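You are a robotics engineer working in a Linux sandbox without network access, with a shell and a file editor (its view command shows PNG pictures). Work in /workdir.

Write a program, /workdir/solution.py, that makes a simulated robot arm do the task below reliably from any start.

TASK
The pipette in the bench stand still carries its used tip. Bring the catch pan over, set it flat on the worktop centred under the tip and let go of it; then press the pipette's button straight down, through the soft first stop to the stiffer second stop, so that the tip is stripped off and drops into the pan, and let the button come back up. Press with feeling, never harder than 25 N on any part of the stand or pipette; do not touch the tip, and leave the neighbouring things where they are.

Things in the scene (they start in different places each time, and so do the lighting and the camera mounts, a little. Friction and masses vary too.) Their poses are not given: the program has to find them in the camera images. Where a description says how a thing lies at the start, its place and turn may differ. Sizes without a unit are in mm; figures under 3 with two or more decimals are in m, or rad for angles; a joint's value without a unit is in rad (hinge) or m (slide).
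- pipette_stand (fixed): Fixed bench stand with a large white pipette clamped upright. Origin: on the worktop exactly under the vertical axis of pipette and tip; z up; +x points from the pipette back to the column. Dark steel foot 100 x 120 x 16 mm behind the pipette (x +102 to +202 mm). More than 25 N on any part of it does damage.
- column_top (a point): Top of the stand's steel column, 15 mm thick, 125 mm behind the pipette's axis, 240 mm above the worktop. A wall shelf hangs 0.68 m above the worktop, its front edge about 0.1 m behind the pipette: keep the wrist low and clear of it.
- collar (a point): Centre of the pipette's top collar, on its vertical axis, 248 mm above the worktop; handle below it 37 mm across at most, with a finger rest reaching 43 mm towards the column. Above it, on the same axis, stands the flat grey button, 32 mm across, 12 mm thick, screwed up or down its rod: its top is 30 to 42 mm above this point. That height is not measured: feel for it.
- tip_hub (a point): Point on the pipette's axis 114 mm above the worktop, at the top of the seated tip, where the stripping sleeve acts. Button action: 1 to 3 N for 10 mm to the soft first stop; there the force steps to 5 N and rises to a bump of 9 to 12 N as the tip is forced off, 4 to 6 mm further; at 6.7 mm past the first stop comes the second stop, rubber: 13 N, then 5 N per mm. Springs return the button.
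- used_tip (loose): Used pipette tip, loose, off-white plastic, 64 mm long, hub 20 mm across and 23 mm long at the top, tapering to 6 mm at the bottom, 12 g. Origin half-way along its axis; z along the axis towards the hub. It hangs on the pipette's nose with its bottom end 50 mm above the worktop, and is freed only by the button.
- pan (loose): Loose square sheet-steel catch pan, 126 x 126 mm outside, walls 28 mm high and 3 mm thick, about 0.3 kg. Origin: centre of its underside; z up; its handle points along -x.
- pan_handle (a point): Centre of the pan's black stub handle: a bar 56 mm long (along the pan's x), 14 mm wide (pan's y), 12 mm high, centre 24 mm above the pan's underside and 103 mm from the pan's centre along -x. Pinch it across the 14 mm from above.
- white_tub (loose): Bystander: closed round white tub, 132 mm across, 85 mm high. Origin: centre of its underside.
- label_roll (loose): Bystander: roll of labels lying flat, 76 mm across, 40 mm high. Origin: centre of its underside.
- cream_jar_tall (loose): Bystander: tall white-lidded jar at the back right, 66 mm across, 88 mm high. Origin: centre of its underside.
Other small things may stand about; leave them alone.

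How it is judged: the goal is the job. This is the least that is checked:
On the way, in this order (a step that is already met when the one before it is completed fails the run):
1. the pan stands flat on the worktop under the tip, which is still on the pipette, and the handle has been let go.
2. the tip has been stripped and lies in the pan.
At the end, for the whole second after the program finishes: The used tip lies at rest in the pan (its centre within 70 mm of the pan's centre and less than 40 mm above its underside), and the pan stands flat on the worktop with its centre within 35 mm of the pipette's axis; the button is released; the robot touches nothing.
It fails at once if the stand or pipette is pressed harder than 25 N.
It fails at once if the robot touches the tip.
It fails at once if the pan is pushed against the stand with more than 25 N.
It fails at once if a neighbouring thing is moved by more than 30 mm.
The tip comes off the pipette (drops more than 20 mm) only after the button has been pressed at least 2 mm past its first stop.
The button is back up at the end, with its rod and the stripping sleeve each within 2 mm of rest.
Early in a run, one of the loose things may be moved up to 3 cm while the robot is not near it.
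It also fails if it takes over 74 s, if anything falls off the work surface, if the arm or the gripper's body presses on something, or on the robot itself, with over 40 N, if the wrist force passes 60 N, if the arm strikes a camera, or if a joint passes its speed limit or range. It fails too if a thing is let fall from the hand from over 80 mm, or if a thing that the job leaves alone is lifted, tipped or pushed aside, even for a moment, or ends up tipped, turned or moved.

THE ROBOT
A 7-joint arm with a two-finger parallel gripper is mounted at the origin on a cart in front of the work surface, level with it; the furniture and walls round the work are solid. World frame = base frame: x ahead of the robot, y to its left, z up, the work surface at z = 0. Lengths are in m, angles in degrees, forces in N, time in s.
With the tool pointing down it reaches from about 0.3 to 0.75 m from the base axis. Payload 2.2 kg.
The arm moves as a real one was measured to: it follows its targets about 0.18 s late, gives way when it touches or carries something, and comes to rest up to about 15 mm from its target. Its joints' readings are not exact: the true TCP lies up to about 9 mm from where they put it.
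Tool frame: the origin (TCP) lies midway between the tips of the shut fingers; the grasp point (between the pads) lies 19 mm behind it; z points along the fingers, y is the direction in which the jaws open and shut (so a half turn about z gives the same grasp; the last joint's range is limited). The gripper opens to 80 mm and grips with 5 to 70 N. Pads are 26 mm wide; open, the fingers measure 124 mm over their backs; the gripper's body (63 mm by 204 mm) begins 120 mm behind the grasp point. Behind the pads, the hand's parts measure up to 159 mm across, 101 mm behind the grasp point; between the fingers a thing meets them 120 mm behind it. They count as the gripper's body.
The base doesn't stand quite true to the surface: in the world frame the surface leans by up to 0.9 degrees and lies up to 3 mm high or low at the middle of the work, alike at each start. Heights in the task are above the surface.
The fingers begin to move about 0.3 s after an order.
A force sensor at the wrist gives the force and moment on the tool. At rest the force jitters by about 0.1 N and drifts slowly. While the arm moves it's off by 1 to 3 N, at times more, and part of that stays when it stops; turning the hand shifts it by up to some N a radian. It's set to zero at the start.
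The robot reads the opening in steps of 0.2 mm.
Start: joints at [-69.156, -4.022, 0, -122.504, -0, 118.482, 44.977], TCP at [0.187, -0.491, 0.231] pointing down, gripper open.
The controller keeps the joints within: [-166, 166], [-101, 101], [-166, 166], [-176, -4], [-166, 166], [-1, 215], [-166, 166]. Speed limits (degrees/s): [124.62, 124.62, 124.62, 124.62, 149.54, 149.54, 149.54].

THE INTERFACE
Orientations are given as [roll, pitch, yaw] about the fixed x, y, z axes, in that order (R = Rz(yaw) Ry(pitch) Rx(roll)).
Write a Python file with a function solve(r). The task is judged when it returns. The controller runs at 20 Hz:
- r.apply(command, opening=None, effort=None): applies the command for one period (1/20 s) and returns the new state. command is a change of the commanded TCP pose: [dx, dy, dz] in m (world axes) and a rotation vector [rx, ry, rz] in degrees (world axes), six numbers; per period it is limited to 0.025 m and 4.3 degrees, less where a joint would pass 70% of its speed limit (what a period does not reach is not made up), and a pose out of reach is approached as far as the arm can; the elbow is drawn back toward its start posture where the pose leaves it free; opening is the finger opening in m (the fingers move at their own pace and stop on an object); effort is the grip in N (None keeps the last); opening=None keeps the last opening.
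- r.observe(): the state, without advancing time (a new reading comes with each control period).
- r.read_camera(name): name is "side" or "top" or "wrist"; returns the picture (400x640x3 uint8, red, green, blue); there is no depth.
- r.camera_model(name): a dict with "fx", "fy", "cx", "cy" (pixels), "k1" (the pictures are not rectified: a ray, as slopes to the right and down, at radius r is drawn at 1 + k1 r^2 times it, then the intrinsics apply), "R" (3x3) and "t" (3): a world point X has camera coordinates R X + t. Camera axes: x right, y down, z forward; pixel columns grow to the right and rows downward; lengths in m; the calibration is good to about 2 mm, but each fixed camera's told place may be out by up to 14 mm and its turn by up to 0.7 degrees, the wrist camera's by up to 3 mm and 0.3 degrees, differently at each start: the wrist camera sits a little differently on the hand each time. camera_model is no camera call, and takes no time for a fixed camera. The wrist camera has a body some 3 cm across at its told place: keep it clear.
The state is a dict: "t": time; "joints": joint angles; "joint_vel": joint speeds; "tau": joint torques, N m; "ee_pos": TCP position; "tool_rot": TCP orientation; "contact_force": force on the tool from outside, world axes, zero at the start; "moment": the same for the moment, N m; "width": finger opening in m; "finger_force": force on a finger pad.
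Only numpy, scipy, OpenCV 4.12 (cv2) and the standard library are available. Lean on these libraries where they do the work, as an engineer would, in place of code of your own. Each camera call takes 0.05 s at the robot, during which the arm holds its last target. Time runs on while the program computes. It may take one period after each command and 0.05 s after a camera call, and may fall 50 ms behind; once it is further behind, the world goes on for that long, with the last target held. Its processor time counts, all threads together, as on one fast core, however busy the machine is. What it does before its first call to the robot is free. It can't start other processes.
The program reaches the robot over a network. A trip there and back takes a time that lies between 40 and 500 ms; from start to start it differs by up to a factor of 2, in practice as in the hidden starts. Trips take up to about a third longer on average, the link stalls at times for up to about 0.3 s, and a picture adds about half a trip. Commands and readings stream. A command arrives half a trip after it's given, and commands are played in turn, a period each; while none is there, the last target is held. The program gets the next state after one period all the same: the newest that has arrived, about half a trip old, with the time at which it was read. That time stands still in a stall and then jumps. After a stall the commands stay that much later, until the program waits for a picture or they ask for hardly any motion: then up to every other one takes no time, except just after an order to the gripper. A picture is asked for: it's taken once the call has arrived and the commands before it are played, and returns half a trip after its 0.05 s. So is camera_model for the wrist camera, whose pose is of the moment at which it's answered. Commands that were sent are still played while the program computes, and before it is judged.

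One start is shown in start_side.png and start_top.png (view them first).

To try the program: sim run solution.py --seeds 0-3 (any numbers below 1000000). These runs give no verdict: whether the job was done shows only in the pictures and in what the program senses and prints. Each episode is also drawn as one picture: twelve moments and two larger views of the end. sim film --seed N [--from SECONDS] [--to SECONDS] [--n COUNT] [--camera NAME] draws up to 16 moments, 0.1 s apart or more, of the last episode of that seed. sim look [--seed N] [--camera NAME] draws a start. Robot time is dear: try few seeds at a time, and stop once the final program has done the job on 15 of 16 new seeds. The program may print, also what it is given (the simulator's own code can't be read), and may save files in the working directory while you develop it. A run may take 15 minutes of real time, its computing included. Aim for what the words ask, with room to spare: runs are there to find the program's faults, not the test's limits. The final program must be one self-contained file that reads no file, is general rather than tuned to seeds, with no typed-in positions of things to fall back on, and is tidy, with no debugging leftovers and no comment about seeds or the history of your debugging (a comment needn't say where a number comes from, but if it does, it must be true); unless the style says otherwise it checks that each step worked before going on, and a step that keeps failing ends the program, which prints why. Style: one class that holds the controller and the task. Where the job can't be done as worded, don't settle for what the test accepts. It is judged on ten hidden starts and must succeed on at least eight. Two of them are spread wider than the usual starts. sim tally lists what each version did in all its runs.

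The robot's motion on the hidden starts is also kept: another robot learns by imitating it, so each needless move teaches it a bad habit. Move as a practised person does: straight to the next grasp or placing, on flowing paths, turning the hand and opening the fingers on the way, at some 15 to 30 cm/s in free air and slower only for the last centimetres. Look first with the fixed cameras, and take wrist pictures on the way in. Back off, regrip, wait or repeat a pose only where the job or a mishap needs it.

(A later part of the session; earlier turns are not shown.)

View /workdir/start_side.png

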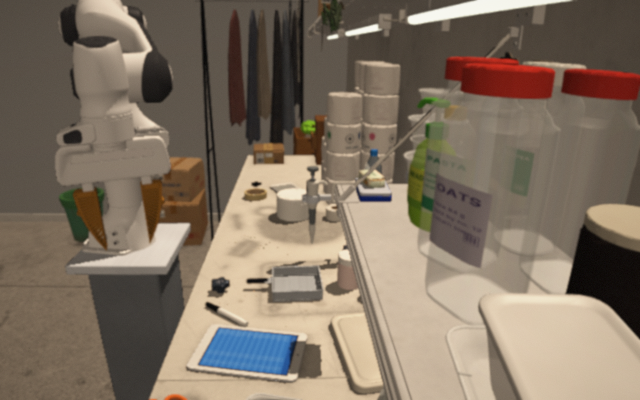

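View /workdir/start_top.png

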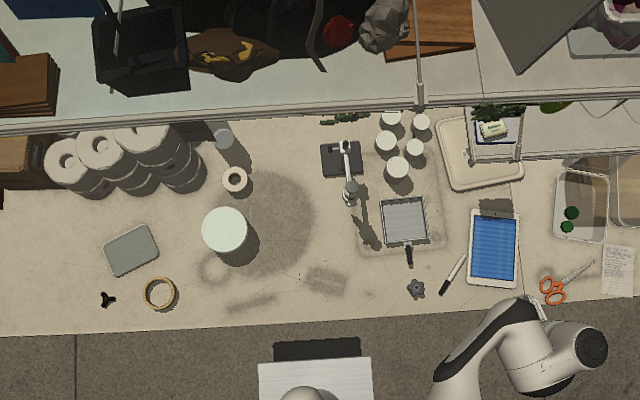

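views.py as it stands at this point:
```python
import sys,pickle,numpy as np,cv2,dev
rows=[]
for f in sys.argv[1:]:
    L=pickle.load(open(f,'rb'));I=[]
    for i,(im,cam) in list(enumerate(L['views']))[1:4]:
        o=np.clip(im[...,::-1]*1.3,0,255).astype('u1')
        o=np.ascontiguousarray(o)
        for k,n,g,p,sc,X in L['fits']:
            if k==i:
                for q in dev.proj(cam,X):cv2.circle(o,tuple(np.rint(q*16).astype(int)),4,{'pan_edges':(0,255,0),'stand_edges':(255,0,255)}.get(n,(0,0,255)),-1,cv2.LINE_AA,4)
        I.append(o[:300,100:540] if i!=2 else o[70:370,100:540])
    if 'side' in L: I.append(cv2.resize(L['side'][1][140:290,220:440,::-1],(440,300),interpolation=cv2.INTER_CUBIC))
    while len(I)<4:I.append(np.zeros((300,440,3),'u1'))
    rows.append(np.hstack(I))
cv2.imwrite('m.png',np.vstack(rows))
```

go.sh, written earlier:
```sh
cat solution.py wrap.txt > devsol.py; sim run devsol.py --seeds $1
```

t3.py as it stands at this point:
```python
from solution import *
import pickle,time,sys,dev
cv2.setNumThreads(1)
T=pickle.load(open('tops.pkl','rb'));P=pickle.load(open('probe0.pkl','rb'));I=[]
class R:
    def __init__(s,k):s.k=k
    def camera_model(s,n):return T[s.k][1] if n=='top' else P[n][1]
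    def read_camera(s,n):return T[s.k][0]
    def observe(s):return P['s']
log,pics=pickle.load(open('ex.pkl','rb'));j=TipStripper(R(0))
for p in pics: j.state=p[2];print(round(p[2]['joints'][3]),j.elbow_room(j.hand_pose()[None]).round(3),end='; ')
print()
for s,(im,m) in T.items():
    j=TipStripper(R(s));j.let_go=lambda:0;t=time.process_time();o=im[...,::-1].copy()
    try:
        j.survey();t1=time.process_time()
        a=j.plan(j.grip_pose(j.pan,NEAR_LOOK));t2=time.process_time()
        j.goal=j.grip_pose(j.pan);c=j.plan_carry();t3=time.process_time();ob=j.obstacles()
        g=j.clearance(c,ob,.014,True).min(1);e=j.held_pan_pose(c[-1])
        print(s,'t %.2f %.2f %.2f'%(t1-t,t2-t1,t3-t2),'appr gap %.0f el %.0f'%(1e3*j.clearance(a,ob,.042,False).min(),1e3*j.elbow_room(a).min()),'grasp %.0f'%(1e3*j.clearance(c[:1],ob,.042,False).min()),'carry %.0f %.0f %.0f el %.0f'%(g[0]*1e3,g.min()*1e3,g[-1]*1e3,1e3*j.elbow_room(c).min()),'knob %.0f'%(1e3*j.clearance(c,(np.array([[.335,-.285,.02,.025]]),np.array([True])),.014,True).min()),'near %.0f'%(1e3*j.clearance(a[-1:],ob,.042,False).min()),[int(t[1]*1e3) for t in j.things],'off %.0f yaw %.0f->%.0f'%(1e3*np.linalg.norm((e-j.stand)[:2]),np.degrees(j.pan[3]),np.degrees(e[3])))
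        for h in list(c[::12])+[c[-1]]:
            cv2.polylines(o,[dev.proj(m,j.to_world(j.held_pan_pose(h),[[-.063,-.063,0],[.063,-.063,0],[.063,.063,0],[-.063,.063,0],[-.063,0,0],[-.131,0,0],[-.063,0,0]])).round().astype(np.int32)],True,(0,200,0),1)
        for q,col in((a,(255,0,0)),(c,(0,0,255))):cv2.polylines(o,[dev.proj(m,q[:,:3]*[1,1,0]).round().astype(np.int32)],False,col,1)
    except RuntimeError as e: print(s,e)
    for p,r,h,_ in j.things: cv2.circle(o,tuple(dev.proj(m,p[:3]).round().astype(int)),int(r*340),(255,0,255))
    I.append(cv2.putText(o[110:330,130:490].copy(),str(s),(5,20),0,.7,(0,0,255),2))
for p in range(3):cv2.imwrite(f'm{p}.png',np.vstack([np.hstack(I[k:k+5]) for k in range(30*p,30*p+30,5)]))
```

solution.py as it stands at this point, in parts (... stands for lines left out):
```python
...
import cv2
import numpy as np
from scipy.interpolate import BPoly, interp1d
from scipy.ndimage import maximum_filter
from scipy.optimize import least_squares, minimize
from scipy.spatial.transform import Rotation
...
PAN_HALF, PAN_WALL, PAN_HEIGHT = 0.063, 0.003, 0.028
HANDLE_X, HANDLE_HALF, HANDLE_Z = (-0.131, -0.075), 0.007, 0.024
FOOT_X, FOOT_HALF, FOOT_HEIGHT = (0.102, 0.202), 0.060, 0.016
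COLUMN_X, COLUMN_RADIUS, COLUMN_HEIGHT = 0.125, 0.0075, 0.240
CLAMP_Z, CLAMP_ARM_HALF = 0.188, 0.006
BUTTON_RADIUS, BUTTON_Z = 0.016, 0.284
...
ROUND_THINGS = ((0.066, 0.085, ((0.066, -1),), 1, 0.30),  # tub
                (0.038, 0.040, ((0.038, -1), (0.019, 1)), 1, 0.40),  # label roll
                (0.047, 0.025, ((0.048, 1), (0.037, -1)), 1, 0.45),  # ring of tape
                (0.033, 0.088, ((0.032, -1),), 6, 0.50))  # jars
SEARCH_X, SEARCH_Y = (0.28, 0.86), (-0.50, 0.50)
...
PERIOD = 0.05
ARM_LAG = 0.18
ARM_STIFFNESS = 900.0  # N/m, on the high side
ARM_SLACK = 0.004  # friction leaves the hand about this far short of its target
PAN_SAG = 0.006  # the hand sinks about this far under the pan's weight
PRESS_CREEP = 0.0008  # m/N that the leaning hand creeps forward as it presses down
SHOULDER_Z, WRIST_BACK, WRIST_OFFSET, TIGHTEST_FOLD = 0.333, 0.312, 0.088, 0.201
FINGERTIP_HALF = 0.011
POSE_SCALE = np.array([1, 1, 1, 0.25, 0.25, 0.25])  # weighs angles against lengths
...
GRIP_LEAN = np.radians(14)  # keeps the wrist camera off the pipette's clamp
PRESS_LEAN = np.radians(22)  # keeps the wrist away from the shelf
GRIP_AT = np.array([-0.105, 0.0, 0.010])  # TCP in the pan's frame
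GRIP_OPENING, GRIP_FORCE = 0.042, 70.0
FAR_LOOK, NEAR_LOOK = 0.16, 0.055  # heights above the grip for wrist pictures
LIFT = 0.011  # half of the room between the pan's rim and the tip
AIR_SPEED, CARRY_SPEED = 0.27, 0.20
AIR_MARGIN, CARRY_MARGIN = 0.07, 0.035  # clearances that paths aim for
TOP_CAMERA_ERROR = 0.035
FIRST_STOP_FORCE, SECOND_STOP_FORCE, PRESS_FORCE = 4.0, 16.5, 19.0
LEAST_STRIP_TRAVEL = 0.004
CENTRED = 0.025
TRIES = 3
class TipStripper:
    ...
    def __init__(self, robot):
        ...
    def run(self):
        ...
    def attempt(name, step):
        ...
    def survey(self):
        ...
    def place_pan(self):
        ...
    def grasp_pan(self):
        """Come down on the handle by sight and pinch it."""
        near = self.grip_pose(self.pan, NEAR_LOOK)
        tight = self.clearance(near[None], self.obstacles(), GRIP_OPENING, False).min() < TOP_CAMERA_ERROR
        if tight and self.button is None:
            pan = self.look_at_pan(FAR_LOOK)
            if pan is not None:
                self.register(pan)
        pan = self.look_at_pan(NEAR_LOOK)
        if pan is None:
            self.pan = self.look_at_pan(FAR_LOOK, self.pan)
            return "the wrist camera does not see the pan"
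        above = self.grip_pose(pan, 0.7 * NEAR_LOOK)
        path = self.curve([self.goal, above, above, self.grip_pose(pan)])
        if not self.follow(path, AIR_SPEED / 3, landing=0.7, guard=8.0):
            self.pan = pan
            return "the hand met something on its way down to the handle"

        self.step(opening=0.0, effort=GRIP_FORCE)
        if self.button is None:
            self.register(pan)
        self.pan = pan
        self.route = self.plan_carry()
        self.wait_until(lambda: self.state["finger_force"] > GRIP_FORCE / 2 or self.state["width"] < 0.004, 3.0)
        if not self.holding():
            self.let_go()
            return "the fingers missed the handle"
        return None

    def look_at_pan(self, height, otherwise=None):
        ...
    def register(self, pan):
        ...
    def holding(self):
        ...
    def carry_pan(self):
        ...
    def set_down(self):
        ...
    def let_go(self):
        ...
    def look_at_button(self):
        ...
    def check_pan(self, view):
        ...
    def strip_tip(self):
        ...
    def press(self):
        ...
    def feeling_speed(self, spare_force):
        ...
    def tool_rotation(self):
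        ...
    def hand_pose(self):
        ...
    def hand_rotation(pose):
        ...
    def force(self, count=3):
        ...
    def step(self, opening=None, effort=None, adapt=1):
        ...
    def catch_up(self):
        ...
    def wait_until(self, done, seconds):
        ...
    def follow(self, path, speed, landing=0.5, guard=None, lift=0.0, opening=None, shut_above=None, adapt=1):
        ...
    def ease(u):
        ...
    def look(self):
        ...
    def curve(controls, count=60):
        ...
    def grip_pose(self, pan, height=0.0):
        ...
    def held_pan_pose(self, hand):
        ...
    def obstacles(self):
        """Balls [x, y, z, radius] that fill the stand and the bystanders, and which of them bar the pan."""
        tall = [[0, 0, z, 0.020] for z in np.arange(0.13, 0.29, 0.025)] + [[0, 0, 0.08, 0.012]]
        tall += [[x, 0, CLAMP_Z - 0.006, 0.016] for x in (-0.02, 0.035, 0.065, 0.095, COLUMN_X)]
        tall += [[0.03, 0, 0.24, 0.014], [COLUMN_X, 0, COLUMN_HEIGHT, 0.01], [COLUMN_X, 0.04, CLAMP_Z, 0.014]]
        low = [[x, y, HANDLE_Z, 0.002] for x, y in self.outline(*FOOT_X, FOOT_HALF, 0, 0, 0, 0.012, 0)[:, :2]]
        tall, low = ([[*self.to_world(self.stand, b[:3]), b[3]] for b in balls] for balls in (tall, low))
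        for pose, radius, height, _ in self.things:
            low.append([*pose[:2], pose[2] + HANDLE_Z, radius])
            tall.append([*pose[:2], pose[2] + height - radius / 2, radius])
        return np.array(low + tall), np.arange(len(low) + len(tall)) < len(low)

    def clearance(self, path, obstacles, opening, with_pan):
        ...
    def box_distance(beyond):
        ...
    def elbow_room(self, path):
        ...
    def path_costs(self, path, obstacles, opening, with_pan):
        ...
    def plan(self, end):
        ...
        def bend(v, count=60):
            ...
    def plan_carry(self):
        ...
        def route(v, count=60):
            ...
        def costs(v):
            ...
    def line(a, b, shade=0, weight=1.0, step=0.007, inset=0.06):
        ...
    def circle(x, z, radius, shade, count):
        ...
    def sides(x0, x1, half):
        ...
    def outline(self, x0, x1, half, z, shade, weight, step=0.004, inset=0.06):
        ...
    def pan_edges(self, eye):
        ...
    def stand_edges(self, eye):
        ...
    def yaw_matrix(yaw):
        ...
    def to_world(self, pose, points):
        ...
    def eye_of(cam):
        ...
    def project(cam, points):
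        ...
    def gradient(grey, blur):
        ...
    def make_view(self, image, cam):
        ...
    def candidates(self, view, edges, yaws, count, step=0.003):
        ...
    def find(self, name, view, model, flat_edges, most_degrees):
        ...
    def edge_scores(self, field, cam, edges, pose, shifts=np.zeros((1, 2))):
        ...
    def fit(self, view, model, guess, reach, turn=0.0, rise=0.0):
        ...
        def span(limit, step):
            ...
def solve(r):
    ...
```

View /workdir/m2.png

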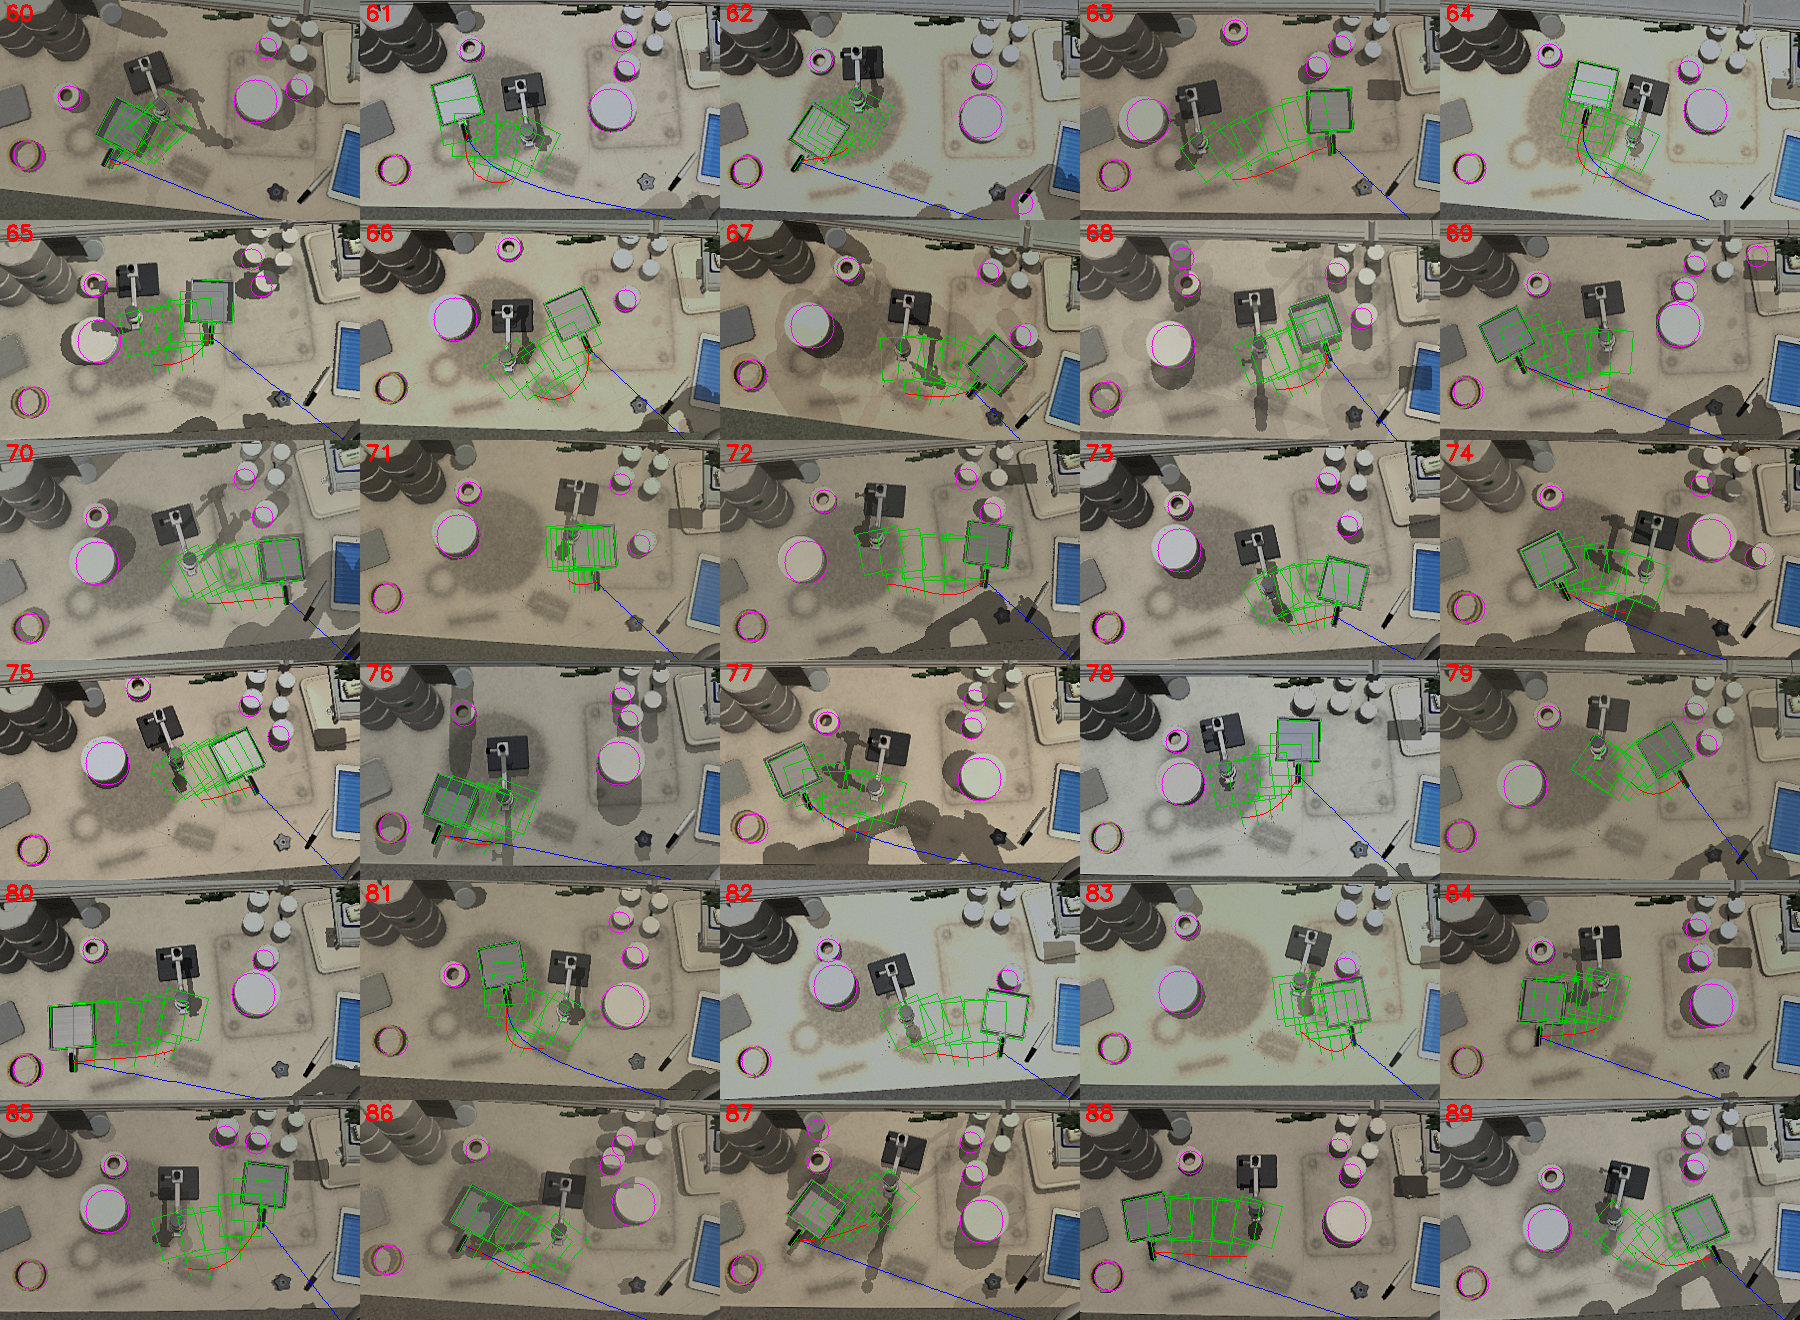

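```bash
cd /workdir; cat > ed.py <<'E'
s=open('solution.py').read()
def rep(a,b):
    global s
    assert s.count(a)==1,a
    s=s.replace(a,b)
def between(a,b,new):
    global s
    i=s.index(a);j=s.index(b,i);s=s[:i]+new+s[j:]
def save(): open('solution.py','w').write(s)
E
python3 - <<'E'
from ed import *
rep('''        for pose, radius, height, _ in self.things:
            low.append([*pose[:2], pose[2] + HANDLE_Z, radius])
            tall.append([*pose[:2], pose[2] + height - radius / 2, radius])
''','''        low += [[*pose[:2], pose[2] + height - radius / 2, radius] for pose, radius, height, _ in self.things]
''')
rep('[[x, y, HANDLE_Z, 0.002] for','[[x, y, FOOT_HEIGHT, 0.002] for')
rep('''        near = self.grip_pose(self.pan, NEAR_LOOK)
        tight = self.clearance(near[None], self''','''        direct = self.plan(self.grip_pose(self.pan, NEAR_LOOK))
        tight = self.clearance(direct, self''')
save()
E
sed -i "s/'near %.0f'%(1e3\*j.clearance(a\[-1:\],ob,.042,False).min())/'far %.0f'%(1e3*j.clearance(far,ob,.042,False).min())/; s/;t2=time.process_time()/;far=j.plan(j.grip_pose(j.pan,FAR_LOOK));t2=time.process_time()/" t3.py; OPENBLAS_NUM_THREADS=1 python3 t3.py | awk '$8<35' | cut -c1-130; rm logs/*; bash go.sh 0-3; python3 views.py $(ls -tr logs/*)
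```

View /workdir/m.png

```text
2 t 0.37 0.04 0.11 appr gap 13 el 177 grasp 13 carry 13 13 26 el 31 knob 78 far 18 [66, 38, 47, 33] off 1 yaw -14->6
13 t 0.37 0.05 0.08 appr gap 33 el 41 grasp 47 carry -1 -1 29 el 32 knob 183 far 42 [66, 38, 47, 33, 33] off 1 yaw 13->-15
38 t 0.36 0.04 0.17 appr gap 34 el 72 grasp 16 carry 27 16 16 el 89 knob 102 far 47 [66, 38, 47, 33] off 3 yaw -41->-63
41 t 0.36 0.04 0.09 appr gap 15 el 82 grasp 13 carry 13 13 29 el 118 knob 209 far 28 [66, 38, 47, 33, 33] off 1 yaw 16->-3
59 t 0.37 0.07 0.11 appr gap -1 el 193 grasp 28 carry 28 21 25 el 25 knob 233 far 28 [66, 38, 47] off 1 yaw -14->-29
61 t 0.36 0.06 0.14 appr gap 29 el 18 grasp 53 carry 36 17 17 el 19 knob 242 far 35 [66, 38, 47, 33, 33] off 4 yaw 17->-27
64 t 0.38 0.07 0.13 appr gap 23 el 50 grasp 25 carry 25 22 27 el 25 knob 193 far 30 [66, 38, 47, 33] off 1 yaw -8->-23
77 t 0.35 0.05 0.08 appr gap 32 el 19 grasp 66 carry 63 25 29 el 19 knob 264 far 41 [66, 38, 47, 33, 33] off 1 yaw 29->-17
81 t 0.37 0.06 0.13 appr gap 31 el 36 grasp 31 carry 31 17 18 el 18 knob 147 far 35 [66, 38, 47, 33, 33] off 2 yaw 13->-33
seed 0: ran (18.01 s, 0.59 s of it while the program computed)
  peaks (forces smoothed over 0.04 s; joint_speed as a share of its limit): {'wrist_N': 18.36, 'joint_speed': 0.4}
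  printed:
    lag 4
      fit 1 pan_edges [ 534.7 -324.9    1.6  -26.6] d [ 0.1 -3.3  1.6  0.9] 0.52
      fit 2 pan_edges [ 534.6 -321.6    0.   -27.5] d [0. 0. 0. 0.] 0.55
      grasp_pan t 5.1 None [ 441.5 -278.2   11.5  -26.5   13.9    0. ] w 11.0 [-1.3 -0.1 -0.5]
      set_down t 8.6 True [433.3 -40.4   9.6   3.8  14.9  -0.7] w 11.0 [-2.2 -0.5  1.1]
      let_go t 9.1 None [434.6 -40.6   8.6   3.8  15.2  -0.9] w 22.8 [-2.  -0.7 -0.1]
      fit 3 stand_edges [532.8 -26.7   9.4  -6.3] d [-8.7  1.2  7.8 -0.1] 0.49
      fit 3 <lambda> [539.5 -27.6 281.9  -6.3] d [  6.6  -0.9 -11.5   0. ] 0.59
      fit 3 pan_edges [535.9 -47.7  -1.4   3.7] d [ -3.4 -14.1   0.   -0.2] 0.28
      press t 14.9 None [556.8 -27.4 276.9   3.6  24.4   0.1] w 0.4 [-6.1 -0.1 15.8]
    logs/223102586.pkl
seed 1: ran (23.99 s, 0.85 s of it while the program computed)
  peaks (forces smoothed over 0.04 s; joint_speed as a share of its limit): {'wrist_N': 17.67, 'joint_speed': 0.7}
  printed:
    lag 4
      fit 1 pan_edges [492.  272.5  -7.8  -0.9] d [ 41.  -17.7  -7.8   2.2] 0.44
      fit 2 pan_edges [481.2 285.5   0.    1.4] d [30.2 -4.8  0.   4.5] 0.58
      let_go t 7.8 None [384.4 285.2  18.5  -2.1  13.5   2.5] w 21.9 [0.2 2.3 6.4]
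      grasp_pan t 7.8 the fingers missed the handle [384.4 285.2  18.5  -2.1  13.5   2.5] w 21.9 [0.2 2.3 6.4]
    placing the pan: the fingers missed the handle
      fit 3 pan_edges [504.4 276.8  -1.5   7. ] d [12.4  4.3  6.3  7.9] 0.52
      fit 4 pan_edges [492.  288.6   0.    5.4] d [10.8  3.2  0.   6.2] 0.65
      grasp_pan t 11.1 None [392.9 263.    7.2   6.7  13.3   1.3] w 11.0 [0.5 1.5 0.2]
      set_down t 13.9 True [481.9  90.1   7.5 -16.1  13.9   0.3] w 11.0 [-0.4  1.2  1.5]
      let_go t 14.4 None [486.9  88.5   6.7 -16.   14.4   0.8] w 22.6 [0.  1.4 0.8]
      fit 5 stand_edges [588.2  46.7   5.6 -13.5] d [ 5.5 -8.   7.1 -0.3] 0.43
      fit 5 <lambda> [586.1  50.1 287.2 -13.5] d [-2.1  3.4 -2.4  0. ] 0.56
      fit 5 pan_edges [595.3  47.7  -3.3 -15.8] d [  7.5 -11.9   0.    0.3] 0.37
      press t 20.8 None [601.1  51.8 268.8 -16.   24.    1.5] w 0.4 [-3.5  1.2 16.9]
    logs/223109516.pkl
seed 2: ran (21.02 s, 0.81 s of it while the program computed)
  peaks (forces smoothed over 0.04 s; joint_speed as a share of its limit): {'wrist_N': 17.49, 'joint_speed': 0.67}
  printed:
    lag 4
      fit 1 pan_edges [ 649.8 -188.6    6.3  -12.1] d [5.6 2.2 6.3 1.2] 0.74
      fit 2 pan_edges [ 650.8 -195.2    0.    -8. ] d [ 6.6 -4.4  0.   5.3] 0.46
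      fit 3 pan_edges [ 650.  -185.8    5.5  -12.2] d [ 0.2  2.8 -0.8 -0.1] 0.62
      fit 4 pan_edges [ 659.7 -180.     0.   -14.7] d [ 8.8 15.2  0.  -2.6] 0.49
      grasp_pan t 7.3 None [ 546.  -163.6   15.6  -12.1   14.    -0.1] w 11.0 [-0.2  0.3  0.1]
      set_down t 10.8 True [390.4 -35.3  14.2   6.5  15.4  -0.6] w 11.0 [-0.9  0.6  0.9]
      let_go t 11.3 None [394.4 -35.1  13.5   6.7  15.8  -0.7] w 22.8 [-0.2  0.3  0.5]
      fit 5 stand_edges [490.5 -20.8   7.7  -7.4] d [-6.   0.3  2.2 -1.5] 0.4
      fit 5 <lambda> [489.5 -20.9 299.6  -7.4] d [-1.  -0.   7.9  0. ] 0.59
      fit 5 pan_edges [495.5 -35.2   3.5   6.3] d [ -3.2 -12.4   0.   -0.4] 0.36
      press t 17.6 None [504.7 -20.3 277.7   6.   24.    0.3] w 0.4 [-5.1  1.2 16.5]
    logs/223108686.pkl
seed 3: ran (18.61 s, 0.62 s of it while the program computed)
  peaks (forces smoothed over 0.04 s; joint_speed as a share of its limit): {'wrist_N': 17.58, 'joint_speed': 0.41}
  printed:
    lag 4
      fit 1 pan_edges [ 501.9 -214.4    3.9   -4.4] d [23.3  8.6  3.9  2.4] 0.53
      fit 2 pan_edges [ 499.8 -231.3    0.    -6.6] d [21.2 -8.3  0.   0.3] 0.63
      grasp_pan t 5.4 None [ 397.6 -206.3   13.1   -4.    13.9    0. ] w 11.0 [-0.4 -0.  -0.5]
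      set_down t 8.6 True [436.   -8.9  12.2  14.4  14.3  -0.4] w 11.0 [-0.8  0.4  0.5]
      let_go t 9.2 None [439.5  -6.9  11.2  15.   14.9  -0.9] w 24.3 [-0.4  0.  -0.3]
      fit 3 stand_edges [541.1  14.7  10.9   1.8] d [-2.8 -8.8  7.  -0.3] 0.5
      fit 3 <lambda> [546.9  13.7 287.2   1.8] d [ 5.8 -1.1 -7.6  0. ] 0.6
      fit 3 pan_edges [540.6   5.3   1.2  14.2] d [ -0.3 -15.    0.   -0.8] 0.37
      press t 15.4 None [563.3  15.5 273.3  14.9  24.3  -0.4] w 0.4 [-4.4  0.8 15.9]
    logs/223103701.pkl
seed 0 drawn, picture: /workdir/pics/film_7_0.png
seed 1 drawn, picture: /workdir/pics/film_7_1.png
seed 2 drawn, picture: /workdir/pics/film_7_2.png
seed 3 drawn, picture: /workdir/pics/film_7_3.png
4 run
```

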